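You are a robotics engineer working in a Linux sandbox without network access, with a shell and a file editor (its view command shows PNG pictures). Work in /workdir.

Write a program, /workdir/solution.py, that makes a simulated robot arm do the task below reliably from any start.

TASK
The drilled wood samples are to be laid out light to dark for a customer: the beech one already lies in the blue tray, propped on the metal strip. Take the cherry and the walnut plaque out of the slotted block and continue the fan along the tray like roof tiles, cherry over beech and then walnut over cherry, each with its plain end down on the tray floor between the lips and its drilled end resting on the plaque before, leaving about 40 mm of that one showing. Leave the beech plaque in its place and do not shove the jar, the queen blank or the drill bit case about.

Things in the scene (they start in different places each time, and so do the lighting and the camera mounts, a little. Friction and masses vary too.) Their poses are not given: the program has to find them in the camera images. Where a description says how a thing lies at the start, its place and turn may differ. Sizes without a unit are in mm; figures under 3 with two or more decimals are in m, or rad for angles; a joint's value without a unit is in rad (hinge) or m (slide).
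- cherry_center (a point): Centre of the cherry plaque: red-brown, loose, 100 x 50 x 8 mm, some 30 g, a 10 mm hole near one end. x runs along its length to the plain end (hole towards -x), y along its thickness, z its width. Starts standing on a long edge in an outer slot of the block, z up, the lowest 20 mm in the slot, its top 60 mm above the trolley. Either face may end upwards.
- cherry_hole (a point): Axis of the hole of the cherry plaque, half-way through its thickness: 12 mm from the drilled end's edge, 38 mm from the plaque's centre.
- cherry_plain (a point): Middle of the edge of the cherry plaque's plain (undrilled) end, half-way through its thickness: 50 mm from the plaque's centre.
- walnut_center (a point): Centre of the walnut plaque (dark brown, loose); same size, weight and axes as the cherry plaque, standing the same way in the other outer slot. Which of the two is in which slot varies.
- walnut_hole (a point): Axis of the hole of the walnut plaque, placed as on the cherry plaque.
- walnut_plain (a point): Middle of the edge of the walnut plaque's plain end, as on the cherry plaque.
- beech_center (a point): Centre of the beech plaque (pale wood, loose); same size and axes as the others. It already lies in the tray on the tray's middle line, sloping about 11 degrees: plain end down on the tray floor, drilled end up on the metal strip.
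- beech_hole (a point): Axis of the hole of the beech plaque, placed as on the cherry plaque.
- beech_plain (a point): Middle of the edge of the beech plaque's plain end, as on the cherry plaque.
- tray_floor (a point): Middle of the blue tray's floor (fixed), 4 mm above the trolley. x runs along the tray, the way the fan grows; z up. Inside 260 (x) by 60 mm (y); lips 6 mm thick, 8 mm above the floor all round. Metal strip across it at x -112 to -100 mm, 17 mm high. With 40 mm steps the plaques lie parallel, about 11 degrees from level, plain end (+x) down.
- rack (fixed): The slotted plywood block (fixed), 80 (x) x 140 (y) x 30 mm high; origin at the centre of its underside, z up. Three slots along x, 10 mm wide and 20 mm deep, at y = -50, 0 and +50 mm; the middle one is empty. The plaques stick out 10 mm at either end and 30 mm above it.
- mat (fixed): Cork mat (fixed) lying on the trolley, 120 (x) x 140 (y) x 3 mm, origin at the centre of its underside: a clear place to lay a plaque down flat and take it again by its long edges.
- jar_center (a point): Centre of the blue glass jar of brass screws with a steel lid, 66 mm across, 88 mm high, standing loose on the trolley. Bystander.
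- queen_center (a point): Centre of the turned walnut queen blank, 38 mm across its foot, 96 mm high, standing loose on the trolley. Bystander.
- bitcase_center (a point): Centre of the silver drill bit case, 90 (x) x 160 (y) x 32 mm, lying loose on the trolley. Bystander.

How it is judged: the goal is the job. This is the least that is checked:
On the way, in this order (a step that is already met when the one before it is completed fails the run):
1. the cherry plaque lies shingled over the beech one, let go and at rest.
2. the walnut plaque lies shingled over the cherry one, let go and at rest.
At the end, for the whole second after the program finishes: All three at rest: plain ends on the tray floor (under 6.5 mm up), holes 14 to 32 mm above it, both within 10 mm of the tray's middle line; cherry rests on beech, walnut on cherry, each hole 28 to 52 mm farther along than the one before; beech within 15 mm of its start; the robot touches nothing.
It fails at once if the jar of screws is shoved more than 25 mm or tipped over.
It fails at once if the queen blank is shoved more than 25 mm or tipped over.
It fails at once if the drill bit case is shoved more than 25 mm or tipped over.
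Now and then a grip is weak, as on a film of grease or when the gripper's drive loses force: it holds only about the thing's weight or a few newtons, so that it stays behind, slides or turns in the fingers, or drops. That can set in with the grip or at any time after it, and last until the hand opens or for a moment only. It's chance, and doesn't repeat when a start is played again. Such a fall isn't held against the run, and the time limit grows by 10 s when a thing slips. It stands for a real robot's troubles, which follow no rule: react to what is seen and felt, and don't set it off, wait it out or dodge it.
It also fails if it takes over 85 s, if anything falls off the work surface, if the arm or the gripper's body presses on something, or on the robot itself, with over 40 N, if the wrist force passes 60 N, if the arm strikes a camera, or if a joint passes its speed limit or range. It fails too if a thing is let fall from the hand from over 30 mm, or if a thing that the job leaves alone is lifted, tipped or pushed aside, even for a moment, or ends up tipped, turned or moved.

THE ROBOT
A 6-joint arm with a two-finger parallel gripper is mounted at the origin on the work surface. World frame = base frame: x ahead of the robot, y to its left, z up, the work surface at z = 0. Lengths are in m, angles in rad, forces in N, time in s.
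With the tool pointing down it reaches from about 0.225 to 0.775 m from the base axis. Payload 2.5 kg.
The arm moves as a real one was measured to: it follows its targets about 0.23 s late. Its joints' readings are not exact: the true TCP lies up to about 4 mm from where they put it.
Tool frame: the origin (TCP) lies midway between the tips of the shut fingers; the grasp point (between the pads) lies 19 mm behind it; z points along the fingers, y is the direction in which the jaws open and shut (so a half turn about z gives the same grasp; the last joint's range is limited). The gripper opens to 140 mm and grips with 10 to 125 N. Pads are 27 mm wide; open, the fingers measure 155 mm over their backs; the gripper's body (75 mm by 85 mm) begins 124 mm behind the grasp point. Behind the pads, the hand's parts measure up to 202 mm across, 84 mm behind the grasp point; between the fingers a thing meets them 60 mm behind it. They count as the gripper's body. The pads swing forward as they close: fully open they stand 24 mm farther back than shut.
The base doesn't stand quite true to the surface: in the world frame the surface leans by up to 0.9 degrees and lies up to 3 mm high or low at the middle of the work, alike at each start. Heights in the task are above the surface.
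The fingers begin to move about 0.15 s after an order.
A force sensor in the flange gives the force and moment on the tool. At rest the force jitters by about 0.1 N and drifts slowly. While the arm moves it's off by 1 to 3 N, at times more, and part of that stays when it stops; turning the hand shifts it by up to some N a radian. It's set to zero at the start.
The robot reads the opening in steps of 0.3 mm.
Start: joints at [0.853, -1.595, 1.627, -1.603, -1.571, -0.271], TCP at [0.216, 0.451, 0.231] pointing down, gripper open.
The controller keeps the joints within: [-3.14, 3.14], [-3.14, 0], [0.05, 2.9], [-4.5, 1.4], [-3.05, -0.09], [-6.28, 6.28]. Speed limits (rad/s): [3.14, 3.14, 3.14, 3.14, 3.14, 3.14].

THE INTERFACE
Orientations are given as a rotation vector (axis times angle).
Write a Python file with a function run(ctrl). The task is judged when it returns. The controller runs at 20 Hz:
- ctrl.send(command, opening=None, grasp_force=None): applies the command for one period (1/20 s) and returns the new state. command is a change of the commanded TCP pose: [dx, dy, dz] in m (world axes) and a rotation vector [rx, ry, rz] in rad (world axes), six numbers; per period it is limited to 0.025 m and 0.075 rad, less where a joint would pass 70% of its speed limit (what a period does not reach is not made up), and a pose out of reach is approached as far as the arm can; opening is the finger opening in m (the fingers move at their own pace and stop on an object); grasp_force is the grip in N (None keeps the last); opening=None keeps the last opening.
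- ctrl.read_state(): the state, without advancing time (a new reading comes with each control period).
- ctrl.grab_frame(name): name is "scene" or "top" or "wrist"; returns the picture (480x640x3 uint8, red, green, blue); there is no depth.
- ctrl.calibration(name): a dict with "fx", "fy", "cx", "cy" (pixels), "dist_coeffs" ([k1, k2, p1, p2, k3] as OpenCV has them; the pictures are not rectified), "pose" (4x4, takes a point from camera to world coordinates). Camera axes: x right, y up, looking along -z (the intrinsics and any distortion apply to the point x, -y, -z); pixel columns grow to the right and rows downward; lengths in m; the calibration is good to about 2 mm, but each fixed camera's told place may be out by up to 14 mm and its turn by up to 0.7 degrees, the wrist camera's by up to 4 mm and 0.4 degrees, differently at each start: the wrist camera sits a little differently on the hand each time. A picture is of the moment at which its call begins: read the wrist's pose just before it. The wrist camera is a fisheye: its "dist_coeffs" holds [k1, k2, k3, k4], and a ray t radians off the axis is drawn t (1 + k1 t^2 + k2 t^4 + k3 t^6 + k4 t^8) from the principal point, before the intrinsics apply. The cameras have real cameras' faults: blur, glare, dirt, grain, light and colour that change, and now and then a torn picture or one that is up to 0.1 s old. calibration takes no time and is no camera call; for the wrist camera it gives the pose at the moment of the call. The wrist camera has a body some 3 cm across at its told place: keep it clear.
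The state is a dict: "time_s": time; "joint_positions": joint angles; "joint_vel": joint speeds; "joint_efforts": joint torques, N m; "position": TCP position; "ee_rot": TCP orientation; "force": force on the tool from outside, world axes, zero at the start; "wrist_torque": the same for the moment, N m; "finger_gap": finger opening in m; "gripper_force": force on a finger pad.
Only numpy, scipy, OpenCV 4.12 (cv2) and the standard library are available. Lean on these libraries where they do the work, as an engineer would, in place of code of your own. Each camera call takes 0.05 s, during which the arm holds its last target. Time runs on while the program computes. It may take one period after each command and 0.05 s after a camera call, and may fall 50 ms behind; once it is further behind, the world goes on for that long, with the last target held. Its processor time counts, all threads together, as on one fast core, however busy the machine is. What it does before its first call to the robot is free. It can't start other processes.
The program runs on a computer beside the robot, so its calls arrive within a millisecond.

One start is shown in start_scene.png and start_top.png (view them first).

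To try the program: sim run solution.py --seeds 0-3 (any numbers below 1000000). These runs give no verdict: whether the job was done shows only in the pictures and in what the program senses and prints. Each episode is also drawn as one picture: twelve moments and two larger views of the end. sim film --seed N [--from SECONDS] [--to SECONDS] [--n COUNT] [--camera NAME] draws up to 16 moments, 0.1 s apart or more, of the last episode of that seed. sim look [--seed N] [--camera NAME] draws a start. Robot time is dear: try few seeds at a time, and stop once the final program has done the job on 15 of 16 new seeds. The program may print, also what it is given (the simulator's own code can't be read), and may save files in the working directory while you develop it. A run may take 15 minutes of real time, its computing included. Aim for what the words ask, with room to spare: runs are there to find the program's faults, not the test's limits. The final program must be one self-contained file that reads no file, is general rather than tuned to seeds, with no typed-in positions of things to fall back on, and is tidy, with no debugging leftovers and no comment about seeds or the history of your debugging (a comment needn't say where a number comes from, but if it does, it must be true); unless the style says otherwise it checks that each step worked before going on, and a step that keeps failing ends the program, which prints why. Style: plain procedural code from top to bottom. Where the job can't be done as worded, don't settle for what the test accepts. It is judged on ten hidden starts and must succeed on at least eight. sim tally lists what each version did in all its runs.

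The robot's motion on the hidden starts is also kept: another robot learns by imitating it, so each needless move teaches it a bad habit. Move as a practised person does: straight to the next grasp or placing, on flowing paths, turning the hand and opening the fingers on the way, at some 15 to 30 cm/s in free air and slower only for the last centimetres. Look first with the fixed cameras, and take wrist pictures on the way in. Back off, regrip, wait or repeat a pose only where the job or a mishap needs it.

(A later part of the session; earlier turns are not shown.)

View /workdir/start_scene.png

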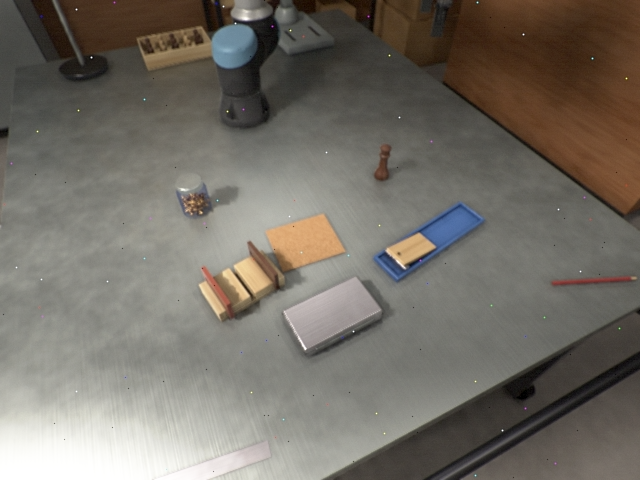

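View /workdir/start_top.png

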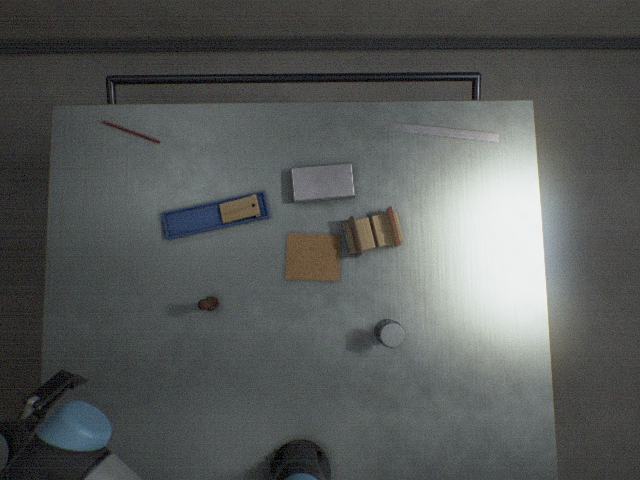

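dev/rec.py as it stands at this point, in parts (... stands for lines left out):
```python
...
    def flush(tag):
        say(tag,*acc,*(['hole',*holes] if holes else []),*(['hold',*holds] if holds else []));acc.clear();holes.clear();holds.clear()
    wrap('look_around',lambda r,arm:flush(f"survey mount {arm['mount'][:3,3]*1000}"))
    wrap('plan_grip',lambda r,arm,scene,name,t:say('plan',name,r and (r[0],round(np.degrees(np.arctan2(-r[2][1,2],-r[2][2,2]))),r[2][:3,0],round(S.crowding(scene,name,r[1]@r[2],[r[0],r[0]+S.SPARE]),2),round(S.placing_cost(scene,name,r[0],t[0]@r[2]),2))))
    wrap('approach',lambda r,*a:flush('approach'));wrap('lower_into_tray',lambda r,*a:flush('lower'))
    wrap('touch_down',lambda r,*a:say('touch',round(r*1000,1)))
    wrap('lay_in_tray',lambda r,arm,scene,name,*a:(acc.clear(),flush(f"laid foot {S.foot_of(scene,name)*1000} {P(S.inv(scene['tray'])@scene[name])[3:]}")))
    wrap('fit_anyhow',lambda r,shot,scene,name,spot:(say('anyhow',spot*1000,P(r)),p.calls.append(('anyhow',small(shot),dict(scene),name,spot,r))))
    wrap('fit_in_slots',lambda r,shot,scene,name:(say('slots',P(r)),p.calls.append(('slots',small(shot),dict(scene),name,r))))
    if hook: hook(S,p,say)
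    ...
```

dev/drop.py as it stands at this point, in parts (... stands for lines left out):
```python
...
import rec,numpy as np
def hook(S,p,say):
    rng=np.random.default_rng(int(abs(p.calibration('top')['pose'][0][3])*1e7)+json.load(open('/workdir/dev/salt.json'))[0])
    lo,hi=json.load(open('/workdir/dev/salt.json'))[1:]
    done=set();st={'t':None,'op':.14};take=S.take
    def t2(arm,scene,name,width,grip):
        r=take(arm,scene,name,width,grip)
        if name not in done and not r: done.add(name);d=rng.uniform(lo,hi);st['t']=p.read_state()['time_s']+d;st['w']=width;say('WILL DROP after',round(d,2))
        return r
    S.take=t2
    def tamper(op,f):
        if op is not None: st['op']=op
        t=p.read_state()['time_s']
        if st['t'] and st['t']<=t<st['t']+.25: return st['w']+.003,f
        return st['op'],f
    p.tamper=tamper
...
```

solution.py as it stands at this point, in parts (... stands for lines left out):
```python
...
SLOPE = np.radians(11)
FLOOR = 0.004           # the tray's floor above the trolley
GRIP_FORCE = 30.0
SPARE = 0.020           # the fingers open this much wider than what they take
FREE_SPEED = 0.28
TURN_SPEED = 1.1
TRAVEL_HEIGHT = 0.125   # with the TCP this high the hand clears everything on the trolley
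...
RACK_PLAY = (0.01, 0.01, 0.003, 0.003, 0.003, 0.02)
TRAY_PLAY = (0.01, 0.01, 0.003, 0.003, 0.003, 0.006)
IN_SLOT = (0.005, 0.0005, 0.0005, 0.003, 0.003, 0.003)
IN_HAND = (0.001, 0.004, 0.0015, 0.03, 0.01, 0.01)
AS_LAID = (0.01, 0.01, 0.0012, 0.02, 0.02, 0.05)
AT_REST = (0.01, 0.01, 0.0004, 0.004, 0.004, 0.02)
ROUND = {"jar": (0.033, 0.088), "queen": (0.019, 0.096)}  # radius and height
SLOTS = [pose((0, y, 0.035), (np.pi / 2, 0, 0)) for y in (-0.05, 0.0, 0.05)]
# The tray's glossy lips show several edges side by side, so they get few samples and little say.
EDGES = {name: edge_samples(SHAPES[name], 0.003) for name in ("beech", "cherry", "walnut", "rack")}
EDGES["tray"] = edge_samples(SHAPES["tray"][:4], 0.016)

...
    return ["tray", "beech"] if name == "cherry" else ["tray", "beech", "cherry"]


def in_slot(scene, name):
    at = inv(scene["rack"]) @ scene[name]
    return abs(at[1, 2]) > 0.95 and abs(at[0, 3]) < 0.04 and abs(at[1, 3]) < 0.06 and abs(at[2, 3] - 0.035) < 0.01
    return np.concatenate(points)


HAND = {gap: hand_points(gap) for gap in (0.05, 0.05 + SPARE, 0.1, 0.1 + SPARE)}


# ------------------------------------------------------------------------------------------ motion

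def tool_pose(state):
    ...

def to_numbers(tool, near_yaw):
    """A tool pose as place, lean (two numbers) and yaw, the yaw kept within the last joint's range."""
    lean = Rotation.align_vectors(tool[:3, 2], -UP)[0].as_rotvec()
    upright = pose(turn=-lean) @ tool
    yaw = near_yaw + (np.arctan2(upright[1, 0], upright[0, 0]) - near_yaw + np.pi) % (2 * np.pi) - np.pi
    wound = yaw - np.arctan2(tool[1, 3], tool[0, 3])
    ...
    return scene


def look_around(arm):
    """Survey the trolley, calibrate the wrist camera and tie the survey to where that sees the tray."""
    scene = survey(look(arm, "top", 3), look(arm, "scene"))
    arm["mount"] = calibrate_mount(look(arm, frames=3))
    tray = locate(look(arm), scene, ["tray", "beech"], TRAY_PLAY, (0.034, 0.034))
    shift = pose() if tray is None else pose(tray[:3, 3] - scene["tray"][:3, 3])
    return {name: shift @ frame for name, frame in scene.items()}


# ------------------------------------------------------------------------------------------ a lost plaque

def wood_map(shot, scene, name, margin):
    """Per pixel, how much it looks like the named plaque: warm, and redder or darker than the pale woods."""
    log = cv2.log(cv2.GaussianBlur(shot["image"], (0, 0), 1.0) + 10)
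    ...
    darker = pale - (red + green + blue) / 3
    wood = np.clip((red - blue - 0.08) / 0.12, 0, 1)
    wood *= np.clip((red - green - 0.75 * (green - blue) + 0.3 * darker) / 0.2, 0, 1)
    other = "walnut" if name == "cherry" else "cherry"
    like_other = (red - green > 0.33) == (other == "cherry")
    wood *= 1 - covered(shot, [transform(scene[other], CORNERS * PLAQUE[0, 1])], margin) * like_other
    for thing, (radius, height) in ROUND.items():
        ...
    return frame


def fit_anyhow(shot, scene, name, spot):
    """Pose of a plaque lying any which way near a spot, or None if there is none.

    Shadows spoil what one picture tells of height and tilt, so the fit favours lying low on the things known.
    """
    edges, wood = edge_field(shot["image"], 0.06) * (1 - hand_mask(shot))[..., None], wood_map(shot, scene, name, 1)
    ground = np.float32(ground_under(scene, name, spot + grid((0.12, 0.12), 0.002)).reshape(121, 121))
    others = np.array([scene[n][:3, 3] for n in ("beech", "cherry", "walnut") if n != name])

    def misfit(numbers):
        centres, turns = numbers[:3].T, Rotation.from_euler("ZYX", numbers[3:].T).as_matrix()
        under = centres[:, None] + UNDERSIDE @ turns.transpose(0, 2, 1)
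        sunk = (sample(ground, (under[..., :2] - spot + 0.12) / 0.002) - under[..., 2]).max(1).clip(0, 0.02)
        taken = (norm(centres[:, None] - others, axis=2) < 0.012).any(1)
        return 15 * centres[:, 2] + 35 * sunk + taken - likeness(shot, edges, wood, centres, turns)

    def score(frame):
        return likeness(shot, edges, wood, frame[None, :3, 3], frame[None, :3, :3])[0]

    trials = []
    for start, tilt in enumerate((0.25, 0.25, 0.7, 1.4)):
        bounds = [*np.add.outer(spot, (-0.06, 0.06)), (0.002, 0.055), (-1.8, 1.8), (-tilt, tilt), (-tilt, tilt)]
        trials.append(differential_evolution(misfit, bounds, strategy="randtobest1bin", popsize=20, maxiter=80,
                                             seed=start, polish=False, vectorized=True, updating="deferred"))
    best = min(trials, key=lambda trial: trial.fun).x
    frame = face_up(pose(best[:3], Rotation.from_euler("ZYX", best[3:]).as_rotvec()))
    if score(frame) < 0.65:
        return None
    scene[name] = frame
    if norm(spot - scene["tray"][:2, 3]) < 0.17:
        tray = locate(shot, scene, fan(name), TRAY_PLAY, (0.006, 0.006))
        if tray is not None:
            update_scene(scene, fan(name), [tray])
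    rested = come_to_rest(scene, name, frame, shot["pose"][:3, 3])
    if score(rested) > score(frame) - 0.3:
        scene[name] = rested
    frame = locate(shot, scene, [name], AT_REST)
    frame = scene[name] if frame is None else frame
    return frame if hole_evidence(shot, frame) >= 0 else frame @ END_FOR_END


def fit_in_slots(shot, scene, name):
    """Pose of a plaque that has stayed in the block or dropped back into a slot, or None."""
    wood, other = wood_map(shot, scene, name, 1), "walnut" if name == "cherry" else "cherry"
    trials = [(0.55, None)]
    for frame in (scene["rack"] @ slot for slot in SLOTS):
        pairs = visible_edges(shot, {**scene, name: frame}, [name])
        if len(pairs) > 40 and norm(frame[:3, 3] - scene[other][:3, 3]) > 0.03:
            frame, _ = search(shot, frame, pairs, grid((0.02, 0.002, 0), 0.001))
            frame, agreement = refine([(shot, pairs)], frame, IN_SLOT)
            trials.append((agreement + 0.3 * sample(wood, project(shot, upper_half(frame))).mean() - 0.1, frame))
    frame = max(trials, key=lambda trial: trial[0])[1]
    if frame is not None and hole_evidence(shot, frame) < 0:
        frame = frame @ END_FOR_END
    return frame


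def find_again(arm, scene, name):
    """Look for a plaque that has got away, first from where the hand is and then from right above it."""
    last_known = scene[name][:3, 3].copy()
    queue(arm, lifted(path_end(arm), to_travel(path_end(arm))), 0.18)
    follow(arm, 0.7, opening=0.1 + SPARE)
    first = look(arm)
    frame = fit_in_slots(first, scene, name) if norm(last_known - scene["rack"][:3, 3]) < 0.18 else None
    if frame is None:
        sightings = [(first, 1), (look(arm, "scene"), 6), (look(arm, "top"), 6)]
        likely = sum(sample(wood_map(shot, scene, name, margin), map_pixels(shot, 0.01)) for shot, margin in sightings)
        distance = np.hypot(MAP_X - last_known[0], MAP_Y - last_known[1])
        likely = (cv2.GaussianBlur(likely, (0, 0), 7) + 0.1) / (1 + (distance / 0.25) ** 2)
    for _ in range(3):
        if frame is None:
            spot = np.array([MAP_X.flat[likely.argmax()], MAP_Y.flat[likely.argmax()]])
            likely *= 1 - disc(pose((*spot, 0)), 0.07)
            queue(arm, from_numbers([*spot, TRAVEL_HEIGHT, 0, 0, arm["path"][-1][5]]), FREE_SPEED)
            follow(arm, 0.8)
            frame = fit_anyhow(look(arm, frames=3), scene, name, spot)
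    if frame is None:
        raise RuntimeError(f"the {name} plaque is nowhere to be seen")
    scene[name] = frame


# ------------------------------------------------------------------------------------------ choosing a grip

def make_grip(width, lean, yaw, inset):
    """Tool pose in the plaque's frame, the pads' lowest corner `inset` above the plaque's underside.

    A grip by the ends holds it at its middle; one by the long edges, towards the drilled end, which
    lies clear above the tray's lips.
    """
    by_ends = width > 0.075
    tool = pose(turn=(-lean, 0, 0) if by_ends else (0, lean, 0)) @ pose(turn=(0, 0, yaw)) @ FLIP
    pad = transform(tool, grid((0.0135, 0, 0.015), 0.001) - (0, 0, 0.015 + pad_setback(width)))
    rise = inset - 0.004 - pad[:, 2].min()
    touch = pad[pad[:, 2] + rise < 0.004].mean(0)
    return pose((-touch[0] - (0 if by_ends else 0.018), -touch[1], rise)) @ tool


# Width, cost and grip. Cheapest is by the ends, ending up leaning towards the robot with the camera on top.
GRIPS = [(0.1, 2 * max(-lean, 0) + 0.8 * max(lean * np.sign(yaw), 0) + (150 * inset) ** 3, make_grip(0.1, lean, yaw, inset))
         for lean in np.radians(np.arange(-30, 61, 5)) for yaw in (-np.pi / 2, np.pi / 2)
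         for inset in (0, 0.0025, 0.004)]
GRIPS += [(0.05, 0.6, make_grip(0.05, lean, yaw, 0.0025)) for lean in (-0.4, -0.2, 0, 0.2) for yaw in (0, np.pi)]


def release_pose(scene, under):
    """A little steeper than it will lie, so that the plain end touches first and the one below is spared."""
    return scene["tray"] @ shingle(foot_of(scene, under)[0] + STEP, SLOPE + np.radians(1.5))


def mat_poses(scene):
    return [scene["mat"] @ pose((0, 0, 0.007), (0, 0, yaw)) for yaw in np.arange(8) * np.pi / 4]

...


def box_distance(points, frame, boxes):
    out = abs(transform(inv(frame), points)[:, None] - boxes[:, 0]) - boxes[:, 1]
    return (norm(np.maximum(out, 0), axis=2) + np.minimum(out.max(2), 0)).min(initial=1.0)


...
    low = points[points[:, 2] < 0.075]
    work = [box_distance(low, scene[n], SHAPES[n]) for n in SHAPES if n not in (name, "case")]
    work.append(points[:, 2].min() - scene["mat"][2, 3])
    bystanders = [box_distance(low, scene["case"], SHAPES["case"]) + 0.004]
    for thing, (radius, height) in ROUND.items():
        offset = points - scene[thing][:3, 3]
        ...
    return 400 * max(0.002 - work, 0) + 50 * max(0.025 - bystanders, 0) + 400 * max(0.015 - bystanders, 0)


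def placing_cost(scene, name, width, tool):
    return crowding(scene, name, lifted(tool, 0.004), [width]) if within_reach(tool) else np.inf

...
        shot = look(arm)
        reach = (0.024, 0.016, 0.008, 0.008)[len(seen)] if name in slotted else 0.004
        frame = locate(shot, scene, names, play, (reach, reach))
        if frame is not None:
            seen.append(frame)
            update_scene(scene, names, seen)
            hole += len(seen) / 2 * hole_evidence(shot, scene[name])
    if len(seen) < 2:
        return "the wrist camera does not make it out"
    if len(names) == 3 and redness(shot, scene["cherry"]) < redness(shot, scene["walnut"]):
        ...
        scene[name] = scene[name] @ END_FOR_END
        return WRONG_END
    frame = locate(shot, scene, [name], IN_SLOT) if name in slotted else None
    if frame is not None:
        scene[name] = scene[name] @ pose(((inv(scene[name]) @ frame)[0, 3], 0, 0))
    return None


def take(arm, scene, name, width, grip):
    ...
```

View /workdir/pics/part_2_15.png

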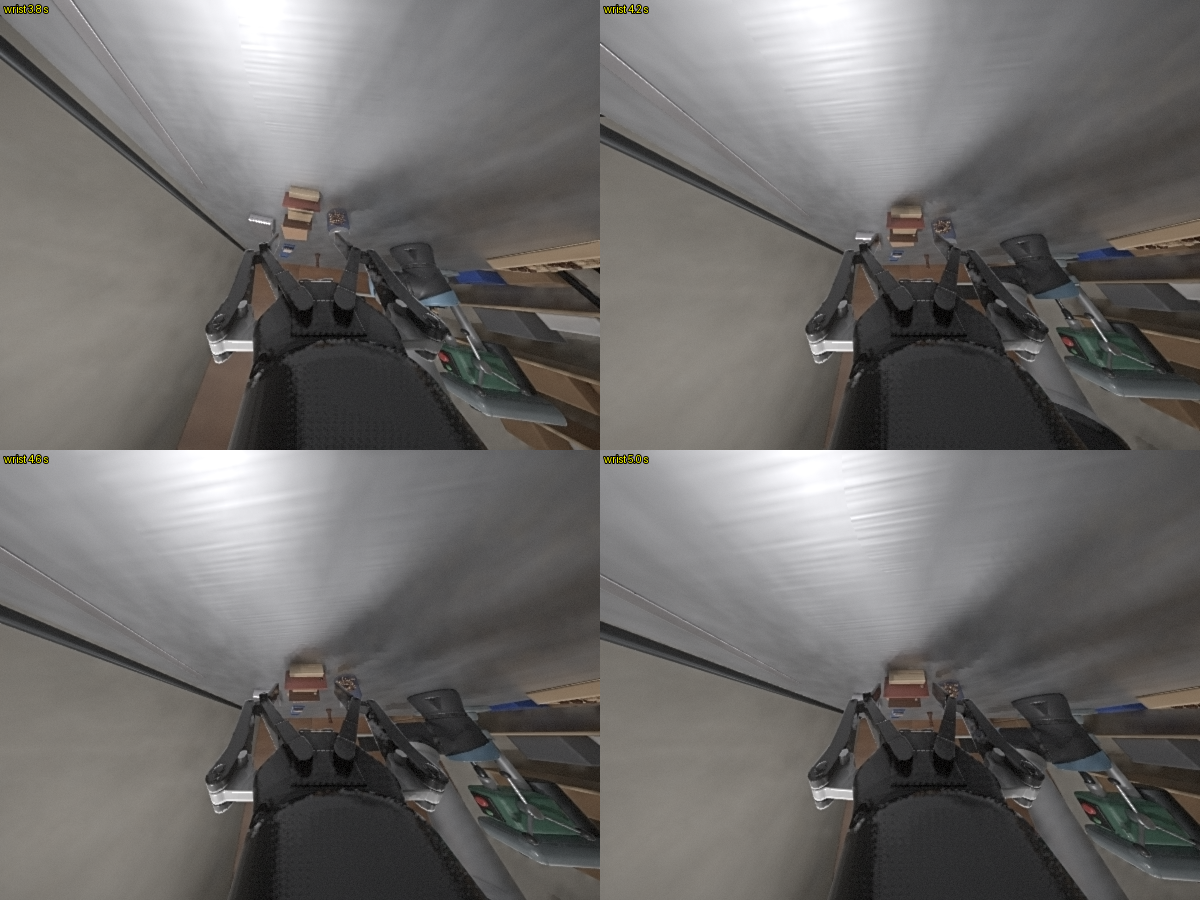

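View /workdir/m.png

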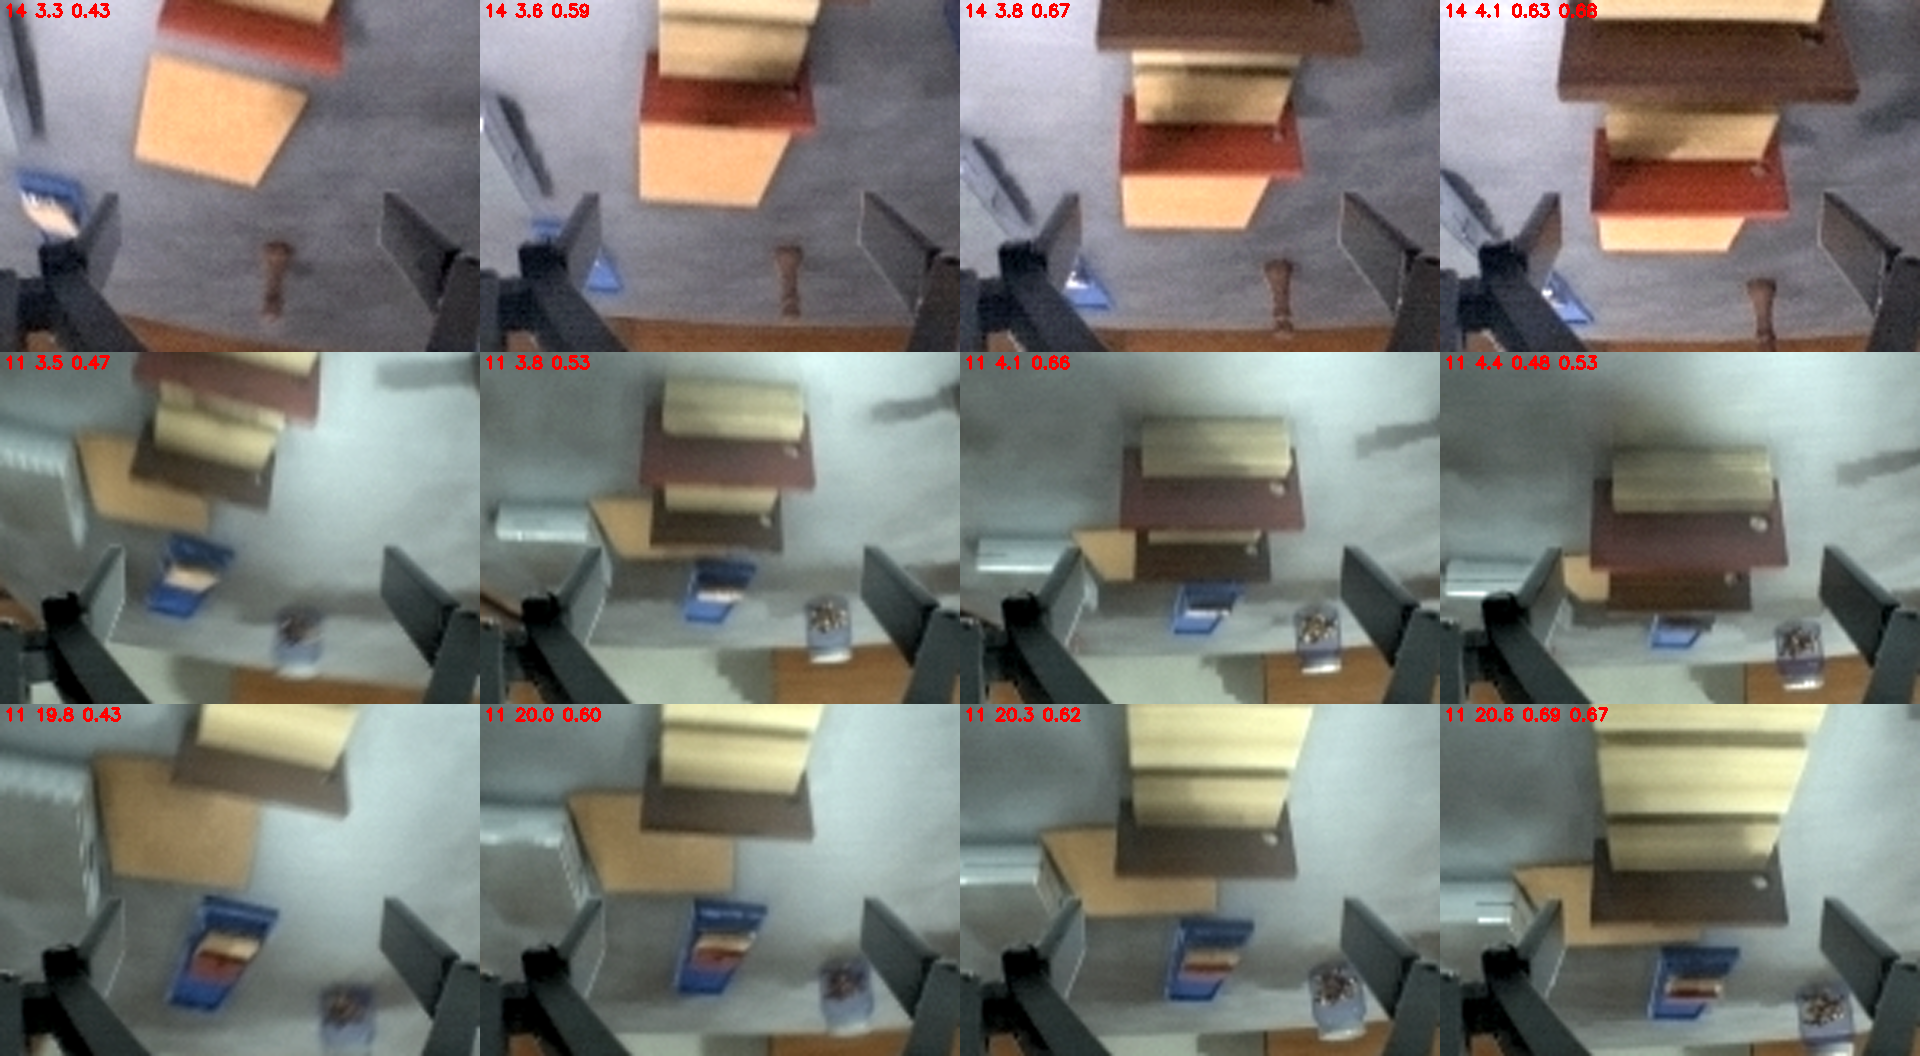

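```bash
cd /workdir; python3 - <<'E'
s=open('solution.py').read()
def rep(a,b):
    global s
    assert s.count(a)==1,(s.count(a),a)
    s=s.replace(a,b)
def between(a,b,new):
    global s
    i=s.index(a);j=s.index(b,i) if b else len(s);s=s[:i]+new+s[j:]
rep("SPARE = 0.020           # the fingers open this much wider than what they take\n","")
rep('''for name in ("beech", "cherry", "walnut", "rack")}''','''for name in SHAPES}''')
rep('''HAND = {gap: hand_points(gap) for gap in (0.05, 0.05 + SPARE, 0.1, 0.1 + SPARE)}


''','''''')
rep('''    lean = Rotation.align_vectors(tool[:3, 2], -UP)[0].as_rotvec()
''','''    lean = np.array([tool[1, 2], -tool[0, 2], 0]) / np.sinc(np.arccos(min(-tool[2, 2], 1)) / np.pi)
''')
rep('''def in_slot(scene, name):''','''def other_of(name):
    return "walnut" if name == "cherry" else "cherry"


def in_slot(scene, name):''')
rep('''    other = "walnut" if name == "cherry" else "cherry"
    like_other''','''    other = other_of(name)
    like_other''')
between('def look_around','# ------','''def look_around(arm):
    """Survey the trolley, calibrate the wrist camera and tie the survey to where that sees the tray."""
    scene = survey(look(arm, "top", 3), look(arm, "scene"))
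    arm["mount"] = calibrate_mount(look(arm, frames=3))
    tray = locate(look(arm, frames=3), scene, ["tray", "beech"], TRAY_PLAY, (0.034, 0.034))
    if tray is None:
        arm["doubt"] = 0.02
        return scene
    return {name: pose(tray[:3, 3] - scene["tray"][:3, 3]) @ frame for name, frame in scene.items()}


''')
between('def fit_anyhow','# ------','''def fit_anyhow(shot, scene, name, spot):
    """Pose of a plaque lying any which way near a spot, and how well it fits the picture.

    Shadows spoil what one picture tells of height and tilt, so the fit favours lying low on the things known.
    """
    edges, wood = edge_field(shot["image"], 0.06) * (1 - hand_mask(shot))[..., None], wood_map(shot, scene, name, 1)
    ground = np.float32(ground_under(scene, name, spot + grid((0.12, 0.12), 0.002)).reshape(121, 121))
    others = np.array([scene[n][:3, 3] for n in ("beech", other_of(name))])

    def misfit(numbers):
        centres, turns = numbers[:3].T, Rotation.from_euler("ZYX", numbers[3:].T).as_matrix()
        under = centres[:, None] + UNDERSIDE @ turns.transpose(0, 2, 1)
        sunk = (sample(ground, (under[..., :2] - spot + 0.12) / 0.002) - under[..., 2]).max(1).clip(0, 0.02)
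        taken = (norm(centres[:, None] - others, axis=2) < 0.012).any(1)
        return 15 * centres[:, 2] + 35 * sunk + taken - likeness(shot, edges, wood, centres, turns)

    def score(frame):
        return likeness(shot, edges, wood, frame[None, :3, 3], frame[None, :3, :3])[0]

    trials = []
    for start, tilt in enumerate((0.25, 0.25, 0.7, 1.4)):
        bounds = [*np.add.outer(spot, (-0.06, 0.06)), (0.002, 0.055), (-1.8, 1.8), (-tilt, tilt), (-tilt, tilt)]
        trials.append(differential_evolution(misfit, bounds, strategy="randtobest1bin", popsize=20, maxiter=80,
                                             seed=start, polish=False, vectorized=True, updating="deferred"))
    best = min(trials, key=lambda trial: trial.fun).x
    frame = face_up(pose(best[:3], Rotation.from_euler("ZYX", best[3:]).as_rotvec()))
    measure_neighbours(shot, scene, name, frame)
    rested = come_to_rest(scene, name, frame, shot["pose"][:3, 3])
    if score(rested) > score(frame) - 0.3:
        frame = rested
    refined = locate(shot, {**scene, name: frame}, [name], AT_REST)
    return (frame if refined is None else refined), score(frame)


def measure_neighbours(shot, scene, name, frame):
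    """Measure anew, in the same picture, the things near a plaque that has the given pose."""
    block = ["rack"] + [other_of(name)] * in_slot(scene, other_of(name))
    for names, play in ((fan(name), TRAY_PLAY), (block, RACK_PLAY), (["mat"], FROM_ABOVE), (["case"], FROM_ABOVE)):
        if norm(scene[names[0]][:3, 3] - frame[:3, 3]) < 0.18:
            seen = locate(shot, {**scene, name: frame}, names, play, (0.008, 0.008))
            if seen is not None:
                update_scene(scene, names, [seen])


def fit_in_slots(shot, scene, name):
    """Pose of a plaque that stands in one of the block's slots, or None."""
    wood, trials = wood_map(shot, scene, name, 1), [(0.5, None)]
    for frame in (scene["rack"] @ slot for slot in SLOTS):
        pairs = visible_edges(shot, {**scene, name: frame}, [name])
        if len(pairs) > 40 and norm(frame[:3, 3] - scene[other_of(name)][:3, 3]) > 0.03:
            frame, _ = search(shot, frame, pairs, grid((0.025, 0.002, 0.002), 0.001))
            frame, agreement = refine([(shot, pairs)], frame, IN_SLOT)
            trials.append((agreement + 0.3 * sample(wood, project(shot, upper_half(frame))).mean() - 0.15, frame))
    return max(trials, key=lambda trial: trial[0])[1]


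def likely_places(arm, shot, scene, name):
    """Map of where the plaque may be, from all three cameras and from where it was last."""
    sightings = [(shot, 1), (look(arm, "scene"), 6), (look(arm, "top"), 6)]
    wood = sum(sample(wood_map(view, scene, name, margin), map_pixels(view, 0.01)) for view, margin in sightings)
    distance = np.hypot(MAP_X - scene[name][0, 3], MAP_Y - scene[name][1, 3])
    return (cv2.GaussianBlur(wood, (0, 0), 7) + 0.1) / (1 + (distance / 0.25) ** 2)


def look_from_above(arm, scene, name, likely):
    """Look down on the likeliest places in turn. Returns the picture that shows the plaque, and its pose."""
    for _ in range(3):
        spot = np.array([MAP_X.flat[likely.argmax()], MAP_Y.flat[likely.argmax()]])
        likely = likely * (1 - disc(pose((*spot, 0)), 0.07))
        queue(arm, from_numbers([*spot, TRAVEL_HEIGHT, 0, 0, arm["path"][-1][5]]), FREE_SPEED)
        follow(arm, 0.7)
        shot = look(arm, frames=3)
        frame, score = fit_anyhow(shot, scene, name, spot)
        if (score < 1.1 or frame[2, 2] < 0.45) and norm(spot - scene["rack"][:2, 3]) < 0.1:
            slotted = fit_in_slots(shot, scene, name)
            if slotted is not None:
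                return shot, slotted
        if score > 0.65:
            return shot, frame
    raise RuntimeError(f"the {name} plaque is nowhere to be seen")


def find_again(arm, scene, name):
    """Look for a plaque that has got away, first from where the hand is and then from right above it."""
    queue(arm, lifted(path_end(arm), to_travel(path_end(arm))), 0.18)
    follow(arm, 0.25)
    follow(arm, 0.4, opening=0.12)
    shot = look(arm)
    over_block = (abs(transform(inv(scene["rack"]), shot["tool"][:3, 3])[:2]) < (0.03, 0.09)).all()
    frame = fit_in_slots(shot, scene, name) if over_block else None
    if frame is not None:
        scene[name] = frame
        if sample(wood_map(shot, scene, name, 1), project(shot, upper_half(frame))).mean() < 0.3:
            frame = None
    if frame is None:
        shot, frame = look_from_above(arm, scene, name, likely_places(arm, shot, scene, name))
    as_before = 0.1 * frame[:3, 0] @ scene[name][:3, 0]
    scene[name] = frame if hole_evidence(shot, frame) + as_before > 0 else frame @ END_FOR_END


''')
rep('''    if frame is not None:
        scene[name] = frame
        if sample(wood_map(shot, scene, name, 1), project(shot, upper_half(frame))).mean() < 0.3:
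            frame = None
''','')
between('def make_grip','def release_pose','''def make_grip(width, lean, yaw, inset, offset, spare):
    """A grip across the plaque's length or its width, with the tool's pose in the plaque's frame.

    The pads' lowest corner is `inset` above the underside, they touch `offset` from the middle, and the
    fingers open `spare` wider than the plaque. The cost favours a full, central grip by the ends that
    finishes with the hand leaning towards the robot and the camera on top.
    """
    by_ends = width > 0.075
    tool = pose(turn=(-lean, 0, 0) if by_ends else (0, lean, 0)) @ pose(turn=(0, 0, yaw)) @ FLIP
    pad = transform(tool, grid((0.0135, 0, 0.015), 0.001) - (0, 0, 0.015 + pad_setback(width)))
    rise = inset - 0.004 - pad[:, 2].min()
    touch = pad[pad[:, 2] + rise < 0.004].mean(0) - ((0, offset, 0) if by_ends else (offset, 0, 0))
    cost = (190 * inset) ** 3 + 15 * abs(offset) + 50 * (0.02 - spare)
    cost += 2 * max(-lean, 0) + 0.8 * max(lean * np.sign(yaw), 0) if by_ends else 0.4
    return {"width": width, "opening": width + spare, "cost": cost, "tool": pose((*-touch[:2], rise)) @ tool}


QUARTERS = (-np.pi / 2, np.pi / 2)
USUAL_GRIPS = [make_grip(0.1, *choice, 0.0, 0.02)
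               for choice in itertools.product(np.radians(range(-30, 61, 5)), QUARTERS, (0, 0.0025))]
ALL_GRIPS = USUAL_GRIPS + [make_grip(*choice) for choice in itertools.chain(
    itertools.product([0.1], np.radians(range(-30, 61, 15)), QUARTERS, (0.0025, 0.004), (0, -0.016, 0.016),
                      (0.02, 0.012)),
    itertools.product([0.05], (-0.35, 0, 0.35), (0, np.pi), (0.0025, 0.004), (0, -0.018, 0.018, -0.034, 0.034),
                      (0.02, 0.012)))]
HAND = {gap: hand_points(gap) for gap in {grip[key] for grip in ALL_GRIPS for key in ("width", "opening")}}


''')
rep('''    out = abs(transform(inv(frame), points)[:, None] - boxes[:, 0]) - boxes[:, 1]
''','''    """Least distance of the points from the boxes, made 4 mm wider all round for the error in their place."""
    out = abs(transform(inv(frame), points)[:, None] - boxes[:, 0]) - boxes[:, 1] - (0.004, 0.004, 0)
''')
rep('''SHAPES["case"]) + 0.004]''','''SHAPES["case"]) + 0.007]''')
between('def placing_cost',None,'''def placing_cost(scene, name, grip, tool):
    return crowding(scene, name, lifted(tool, 0.004), [grip["width"]]) if within_reach(tool) else np.inf


def best_grip(arm, scene, name, grips, targets):
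    """The handiest way to take the plaque and lay it at one of the targets: cost, plaque pose and grip."""
    here, options = arm["path"][-1], []
    for grip, plaque in itertools.product(grips, (scene[name], scene[name] @ FLIP)):
        if within_reach(plaque @ grip["tool"]):
            take_at = to_numbers(plaque @ grip["tool"], here[5])
            for target in targets:
                put_at = to_numbers(target @ grip["tool"], take_at[5])
                turning = norm(take_at[3:] - here[3:]) + norm(put_at[3:] - take_at[3:])
                leaning = norm(take_at[3:5]) ** 2 + norm(put_at[3:5]) ** 2
                options.append((grip["cost"] + 0.15 * turning + leaning, plaque, grip, target))
    best, taking = (np.inf, None, None), {}
    for cost, plaque, grip, target in sorted(options, key=lambda option: option[0]):
        tool, key = plaque @ grip["tool"], (id(plaque), id(grip))
        if cost < best[0] and key not in taking:
            taking[key] = crowding(scene, name, tool, [grip["width"], grip["opening"]])
            if taking[key] < np.inf:
                taking[key] += crowding(scene, name, backed_off(tool, 0.03), [grip["opening"]])
        cost += taking.get(key, 0)
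        if cost < best[0]:
            cost += placing_cost(scene, name, grip, target @ grip["tool"])
        if cost < best[0]:
            best = (cost, plaque, grip)
    return best


def choose_grip(arm, scene, name):
    """The grip to use, and whether it serves for the tray as well or only gets the plaque to the mat."""
    target = release_pose(scene, name)
    cost, plaque, grip = best_grip(arm, scene, name, USUAL_GRIPS, [target])
    if cost > 3.6 or (cost > 1.2 and not in_slot(scene, name)):
        cost, plaque, grip = best_grip(arm, scene, name, ALL_GRIPS, [target])
    direct = grip is not None
    if not direct:
        cost, plaque, grip = best_grip(arm, scene, name, ALL_GRIPS, mat_poses(scene))
    if grip is None:
        raise RuntimeError(f"there is no room for the fingers at the {name} plaque")
    scene[name] = plaque
    return grip, direct


# ------------------------------------------------------------------------------------------ the steps
# Each step returns None if it worked, and otherwise what went wrong.

WRONG_SLOT = "it stands in the other slot"
WRONG_END = "its hole is at the other end"
TURNED = "it no longer sits right in the fingers"
DROPPED = "it slipped out of the fingers"


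def approach(arm, scene, name, grip):
    """Bring the open hand down over the plaque, measuring and checking it on the way."""
    slotted = [n for n in ("cherry", "walnut") if in_slot(scene, n)]
    if name in slotted:
        names, play, speeds = ["rack", *slotted], RACK_PLAY, (0.17, 0.10, 0.07, 0.05)
        reaches = np.array([0.024, 0.016, 0.008, 0.008]) + arm["doubt"] / 2
    else:
        names, play, speeds, reaches = [name], AT_REST, (0.17, 0.08, 0.025, 0.025), [0.004] * 4
    tool = scene[name] @ grip["tool"]
    queue(arm, backed_off(path_end(arm), to_travel(path_end(arm))), 0.18)
    queue(arm, backed_off(tool, max(to_travel(tool), 0.08)), FREE_SPEED)
    follow(arm, opening=grip["opening"])
    seen, hole = [], 0.0
    for height, speed in zip((0.07, 0.045, 0.028, 0.014), speeds):
        queue(arm, backed_off(scene[name] @ grip["tool"], height), speed)
        if not follow(arm, push=10 if height > 0.04 else 6):
            return "the hand met something on its way down"
        shot = look(arm)
        frame = locate(shot, scene, names, play, [reaches[len(seen)]] * 2)
        if frame is not None:
            seen.append(frame)
            update_scene(scene, names, seen)
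            hole += len(seen) / 2 * hole_evidence(shot, scene[name])
    if len(seen) < 2:
        return "the wrist camera does not make it out"
    if len(names) == 3 and redness(shot, scene["cherry"]) < redness(shot, scene["walnut"]):
        scene["cherry"], scene["walnut"] = scene["walnut"], scene["cherry"]
        return WRONG_SLOT
    if hole < -0.4:
        scene[name] = scene[name] @ END_FOR_END
        return WRONG_END
    frame = locate(shot, scene, [name], IN_SLOT) if name in slotted else None
    if frame is not None:
        scene[name] = scene[name] @ pose(((inv(scene[name]) @ frame)[0, 3], 0, 0))
    return None


def take(arm, scene, name, grip):
    """The last centimetre, the grip and the lift. The pads swing forward as they shut: the hand yields."""
    width, slotted = grip["width"], in_slot(scene, name)
    queue(arm, scene[name] @ grip["tool"], 0.035 if slotted else 0.022)
    if not follow(arm, 0.3, opening=width + 0.012 if slotted else None, push=5):
        halt(arm, lifted(path_end(arm), 0.003))
    rest = arm["ctrl"].read_state()["force"][2]
    for opening in [*np.linspace(width + 0.009, width - 0.006, 6), *[width - 0.016] * 3]:
        state = tick(arm, opening)
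        if state["force"][2] > rest + 6:
            halt(arm, lifted(tool_pose(state), 0.0005))
    if not width - 0.0045 < state["finger_gap"] < width + 0.004:
        follow(arm, 0.3, opening=grip["opening"])
        return "the fingers did not close on it"
    queue(arm, lifted(path_end(arm), 0.03), 0.10)
    queue(arm, lifted(path_end(arm), to_travel(path_end(arm))), 0.2)
    return None


def carry(arm, scene, name, grip, push=np.inf):
    """Follow the queued path with the plaque in hand."""
    least_gap = grip["width"] - 0.008
    if follow(arm, push=push, least_gap=least_gap):
        return None
    state = arm["ctrl"].read_state()
    scene[name] = tool_pose(state) @ inv(grip["tool"])
    return DROPPED if state["finger_gap"] < least_gap else TURNED


def check_hold(shot, scene, name, grip):
    """The plaque's pose in the hand, looked for farther afield in case it has slid or turned, or None."""
    scene[name] = shot["tool"] @ inv(grip["tool"])
    pairs = visible_edges(shot, scene, [name])
    along, about = np.eye(3)[[1, 0] if grip["width"] > 0.075 else [0, 1]]
    _, stayed = search(shot, scene[name], pairs, grid(0.002 * along, 0.001))
    frame, moved = search(shot, scene[name], pairs, grid(0.024 * along, 0.001), grid(0.9 * about, 0.1))
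    if moved > stayed + 0.25:
        scene[name] = frame
    frame = locate(shot, scene, [name], IN_HAND + 0.003 * np.r_[along, 8 * about])
    if frame is None:
        return inv(grip["tool"]) if stayed > 0.35 else None
    return inv(shot["tool"]) @ frame


def over_tray(scene, tool, height):
    """A pose above the release pose, moved aside if need be so that the held plaque doesn't hide the fan."""
    across, to_camera = scene["tray"][:3, 1], tool[:3, :3] @ (0.083, -0.019, -0.223)
    view = np.arctan2(to_camera @ across, to_camera[2])
    slant = view - np.copysign(0.42, view) if abs(view) < 0.42 else 0.0
    return pose(height * UP + np.tan(slant) * max(height - 0.018, 0) * across) @ tool


def lower_into_tray(arm, scene, name, grip):
    """Carry the plaque over, rolling it flat, and bring it down to just above its place."""
    seen, holds, missed = [], [], 0
    goal = release_pose(scene, name) @ grip["tool"]
    queue(arm, over_tray(scene, goal, to_travel(goal)), FREE_SPEED)
    trouble = carry(arm, scene, name, grip)
    if trouble:
        return trouble
    for height, speed in ((0.06, 0.17), (0.036, 0.09), (0.018, 0.06), (0.006, 0.04)):
        queue(arm, over_tray(scene, goal, height), speed)
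        trouble = carry(arm, scene, name, grip, push=10)
        if trouble:
            return trouble
        shot = look(arm)
        hold = check_hold(shot, scene, name, grip)
        if hold is None:
            missed += 1
        else:
            holds.append(hold)
        reach = 0.01 if seen else 0.01 + arm["doubt"]
        frame = locate(shot, scene, fan(name), TRAY_PLAY, (reach, reach)) if height > 0.01 else None
        if frame is not None:
            seen.append(frame)
            update_scene(scene, fan(name), seen)
        held = median_pose(holds) if holds else inv(grip["tool"])
        goal, slip = release_pose(scene, name) @ inv(held), grip["tool"] @ held
        if missed > 1 or (len(holds) > 1 and norm(turn_of(slip)) > 0.15):
            return TURNED
        if norm(slip[:3, 3]) > 0.008 and placing_cost(scene, name, grip, goal) == np.inf:
            return TURNED
    arm["goal"] = goal
    return None


def touch_down(arm, goal):
    """Lower the hand slowly until it feels the support. Returns how far above the goal that was."""
    queue(arm, lifted(goal, -0.007), 0.013)
    follow(arm, 0.5, push=3)
    return path_end(arm)[2, 3] - goal[2, 3]


def let_go(arm, grip):
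    """Open the fingers and go back up."""
    follow(arm, 0.15, opening=grip["width"] + 0.014)
    queue(arm, backed_off(path_end(arm), 0.015), 0.07)
    queue(arm, backed_off(path_end(arm), to_travel(path_end(arm))), 0.18)
    follow(arm)


def lies_right(scene, name):
    """Whether the plaque lies a step along, its plain end down between the lips and its hole on the line."""
    at, foot = inv(scene["tray"]) @ face_up(scene[name]), foot_of(scene, name)
    hole = transform(at, np.array([-0.038, 0, 0]))
    return (0.034 < step_of(scene, name) < 0.049 and foot[2] < FLOOR + 0.004 and abs(foot[1]) < 0.006
            and abs(hole[1]) < 0.0075 and at[0, 0] > 0 and norm(turn_of(at)[:2] - (0, SLOPE)) < 0.075)


def check_laid(shot, scene, name):
    """See that the plaque lies right. The hand is moving, so only its place in the fan is taken over."""
    scene[name] = release_pose(scene, name, steeper=0.0)
    view = dict(scene)
    frame = locate(shot, view, fan(name), (0.001, *TRAY_PLAY[1:]), (0, 0.006))
    if frame is not None:
        move_things(view, fan(name) + [name], frame)
    frame = locate(shot, view, [name], AS_LAID, (0.01, 0.01))
    if frame is None:
        return "it is not seen where it was laid"
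    scene[name] = scene["tray"] @ inv(view["tray"]) @ frame
    if hole_evidence(shot, frame) < -0.25 or not lies_right(scene, name):
        return "it does not seem to lie right"
    return None


def lay_in_tray(arm, scene, name, grip):
    """Set the plaque down on the one before. A touch that comes too early, as on a lip, gets a second go."""
    for _ in range(2):
        trouble = lower_into_tray(arm, scene, name, grip)
        if trouble:
            return trouble
        if touch_down(arm, arm["goal"]) < 0.0055:
            break
    let_go(arm, grip)
    return check_laid(look(arm), scene, name)


def lay_on_mat(arm, scene, name, grip):
    """Put the plaque down on the mat, to be taken again from there."""
    queue(arm, lifted(path_end(arm), to_travel(path_end(arm))), 0.18)
    here, tools = arm["path"][-1], [target @ grip["tool"] for target in mat_poses(scene)]
    costs = [placing_cost(scene, name, grip, tool) + 0.15 * norm(to_numbers(tool, here[5])[3:] - here[3:])
             for tool in tools]
    if min(costs) == np.inf:
        raise RuntimeError(f"there is no room to put the {name} plaque on the mat")
    goal = tools[np.argmin(costs)]
    for height, speed in ((to_travel(goal), FREE_SPEED), (0.06, 0.17), (0.03, 0.06)):
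        queue(arm, lifted(goal, height), speed)
    if carry(arm, scene, name, grip):
        return DROPPED
    touch_down(arm, goal)
    let_go(arm, grip)
    scene[name] = goal @ inv(grip["tool"])
    return "it is on the mat, to be taken again"


def shingle_plaque(arm, scene, name):
    """Get one plaque from wherever it is onto the one before."""
    for _ in range(TRIES):
        grip, direct = choose_grip(arm, scene, name)
        trouble = approach(arm, scene, name, grip) or take(arm, scene, name, grip)
        if not trouble and direct:
            trouble = lay_in_tray(arm, scene, name, grip)
            if not trouble:
                return
        if trouble in (None, TURNED):
            trouble = lay_on_mat(arm, scene, name, grip)
        print(f"{name}: {trouble}")
        if trouble not in (WRONG_SLOT, WRONG_END):
            find_again(arm, scene, name)
            if lies_right(scene, name):
                return
    raise RuntimeError(f"the {name} plaque is not in place after {TRIES} tries")


def run(ctrl):
    start = tool_pose(ctrl.read_state())
    arm = {"ctrl": ctrl, "sent": start, "times": [0.0], "path": [to_numbers(start, 0.0)],
           "mount": np.eye(4), "doubt": 0.0}
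    try:
        scene = look_around(arm)
        for name in ("cherry", "walnut"):
            shingle_plaque(arm, scene, name)
            print(f"{name} laid, {1000 * step_of(scene, name):.0f} mm along from the {fan(name)[-1]}")
    except RuntimeError as reason:
        print(f"Stopped: {reason}.")
    follow(arm, 0.6)
''')
between('def release_pose','def mat_poses','''def release_pose(scene, name, steeper=0.026):
    """A little steeper than it will lie, so that the plain end touches first and the one below is spared."""
    return scene["tray"] @ shingle(foot_of(scene, fan(name)[-1])[0] + STEP, SLOPE + steeper)


''')
rep('''def other_of(name):''','''def step_of(scene, name):
    return foot_of(scene, name)[0] - foot_of(scene, fan(name)[-1])[0]


def other_of(name):''')
rep("IN_HAND = (0.001, 0.004, 0.0015, 0.03, 0.01, 0.01)","IN_HAND = (0.001, 0.001, 0.0015, 0.008, 0.008, 0.01)")
open('solution.py','w').write(s)

s=open('dev/rec.py').read()
between("    wrap('plan_grip'","    wrap('approach'","""    def pl(r,arm,scene,name):
        g=r[0];T=g['tool'];say('plan',name,'direct' if r[1] else 'MAT',round(g['opening']*1000),'lean',round(np.degrees(np.arctan2(-T[1,2],-T[2,2]))),T[:3,0],'cost',round(g['cost'],2),round(S.crowding(scene,name,scene[name]@T,[g['width'],g['opening']]),2),round(S.placing_cost(scene,name,g,S.release_pose(scene,name)@T),2))
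    wrap('choose_grip',pl)
""")
rep("P(grip@r)","P(grip['tool']@r)")
rep("wrap('lay_in_tray',lambda r,arm,scene","wrap('check_laid',lambda r,arm,scene")
rep("spot*1000,P(r))","spot*1000,P(r[0]),round(r[1],2))")
open('dev/rec.py','w').write(s)
s=open('dev/drop.py').read()
s=s.replace("name,width,grip","name,grip").replace("st['w']=width","st['w']=grip['width']").replace("lo,hi=json","lo,hi,dur,wide=json").replace("+.25: return st['w']+.003","+dur: return st['w']+wide")
open('dev/drop.py','w').write(s)
E
cat > dev/mc.py <<'E'
# offline: which plans come out over layouts like the ones seen, and how long planning takes
import sys,time;sys.path.insert(0,'/workdir')
import numpy as np,solution as S,collections
rng=np.random.default_rng(0);U=rng.uniform;C=collections.Counter();T=[]
Z=lambda x,y,a=0:S.pose((x,y,0),(0,0,a))
for i in range(150):
    sc={'rack':Z(U(.49,.62),U(-.33,-.18),U(-.27,.27)),'tray':Z(U(.53,.66),U(.15,.31),np.pi/2+U(-.27,.27)),'case':Z(U(.71,.78),U(-.1,0),U(-.35,.35)),'mat':Z(U(.47,.61),U(-.08,.02),U(-.2,.2))}
    a,b=rng.permutation(['jar','queen'])
    while 1:
        sc[a]=Z(U(.34,.46),U(-.29,-.18));sc[b]=Z(U(.35,.44),U(.17,.29))
        if S.box_distance(sc[a][None,:3,3]+[0,0,.02],sc['rack'],np.array([S.box((-46,46),(-66,66),(0,60))]))>S.ROUND[a][0]+.02 and S.box_distance(sc[b][None,:3,3]+[0,0,.005],sc['tray'],S.SHAPES['tray'])>S.ROUND[b][0]+.04:break
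    sc['beech']=sc['tray']@S.shingle(-.0145,S.SLOPE);k=rng.permutation([0,2]);flip=S.END_FOR_END if len(sys.argv)>1 else np.eye(4)
    sc['cherry'],sc['walnut']=sc['rack']@S.SLOTS[k[0]]@flip,sc['rack']@S.SLOTS[k[1]]@flip
    arm={'path':[np.array([.216,.451,.231,0,0,1.12])]}
    for n in('cherry','walnut'):
        t=time.process_time()
        try:
            g,d=S.choose_grip(arm,sc,n);Tl=g['tool'];l=round(np.degrees(np.arctan2(-Tl[1,2],-Tl[2,2])))
            C[('direct' if d else 'mat','usual' if any(g is u for u in S.USUAL_GRIPS) else 'extra',l if d else 0,'camup' if Tl[2,0]>0 else 'camdown')]+=1
            arm['path']=[S.to_numbers(S.release_pose(sc,n)@Tl,0)]
        except RuntimeError: C['none',]+=1
        T.append(time.process_time()-t);sc[n]=S.release_pose(sc,n,0)
for k,v in sorted(C.items(),key=str):print(k,v)
print(np.percentile(T,[50,80,95,100]))
E
python3 dev/mc.py; python3 dev/mc.py flipped
```

```text
('direct', 'extra', -30, 'camup') 4
('direct', 'extra', 30, 'camdown') 1
('direct', 'extra', 45, 'camup') 1
('direct', 'usual', -30, 'camup') 16
('direct', 'usual', 30, 'camup') 13
('direct', 'usual', 35, 'camup') 29
('direct', 'usual', 40, 'camup') 36
('direct', 'usual', 45, 'camup') 192
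('direct', 'usual', 50, 'camup') 3
('direct', 'usual', 55, 'camup') 2
('direct', 'usual', 60, 'camup') 3
[0.02843755 0.06210779 0.16618174 0.91120825]
('direct', 'extra', -30, 'camup') 4
('direct', 'extra', 30, 'camup') 1
('direct', 'extra', 45, 'camup') 3
('direct', 'extra', 60, 'camup') 1
('direct', 'usual', -30, 'camup') 18
('direct', 'usual', 30, 'camup') 12
('direct', 'usual', 35, 'camup') 32
('direct', 'usual', 40, 'camup') 39
('direct', 'usual', 45, 'camup') 169
('direct', 'usual', 50, 'camup') 8
('direct', 'usual', 55, 'camup') 7
('direct', 'usual', 60, 'camup') 2
('mat', 'extra', 0, 'camup') 2
('mat', 'usual', 0, 'camup') 2
[0.02752601 0.05710071 0.20171336 1.53633821]
```

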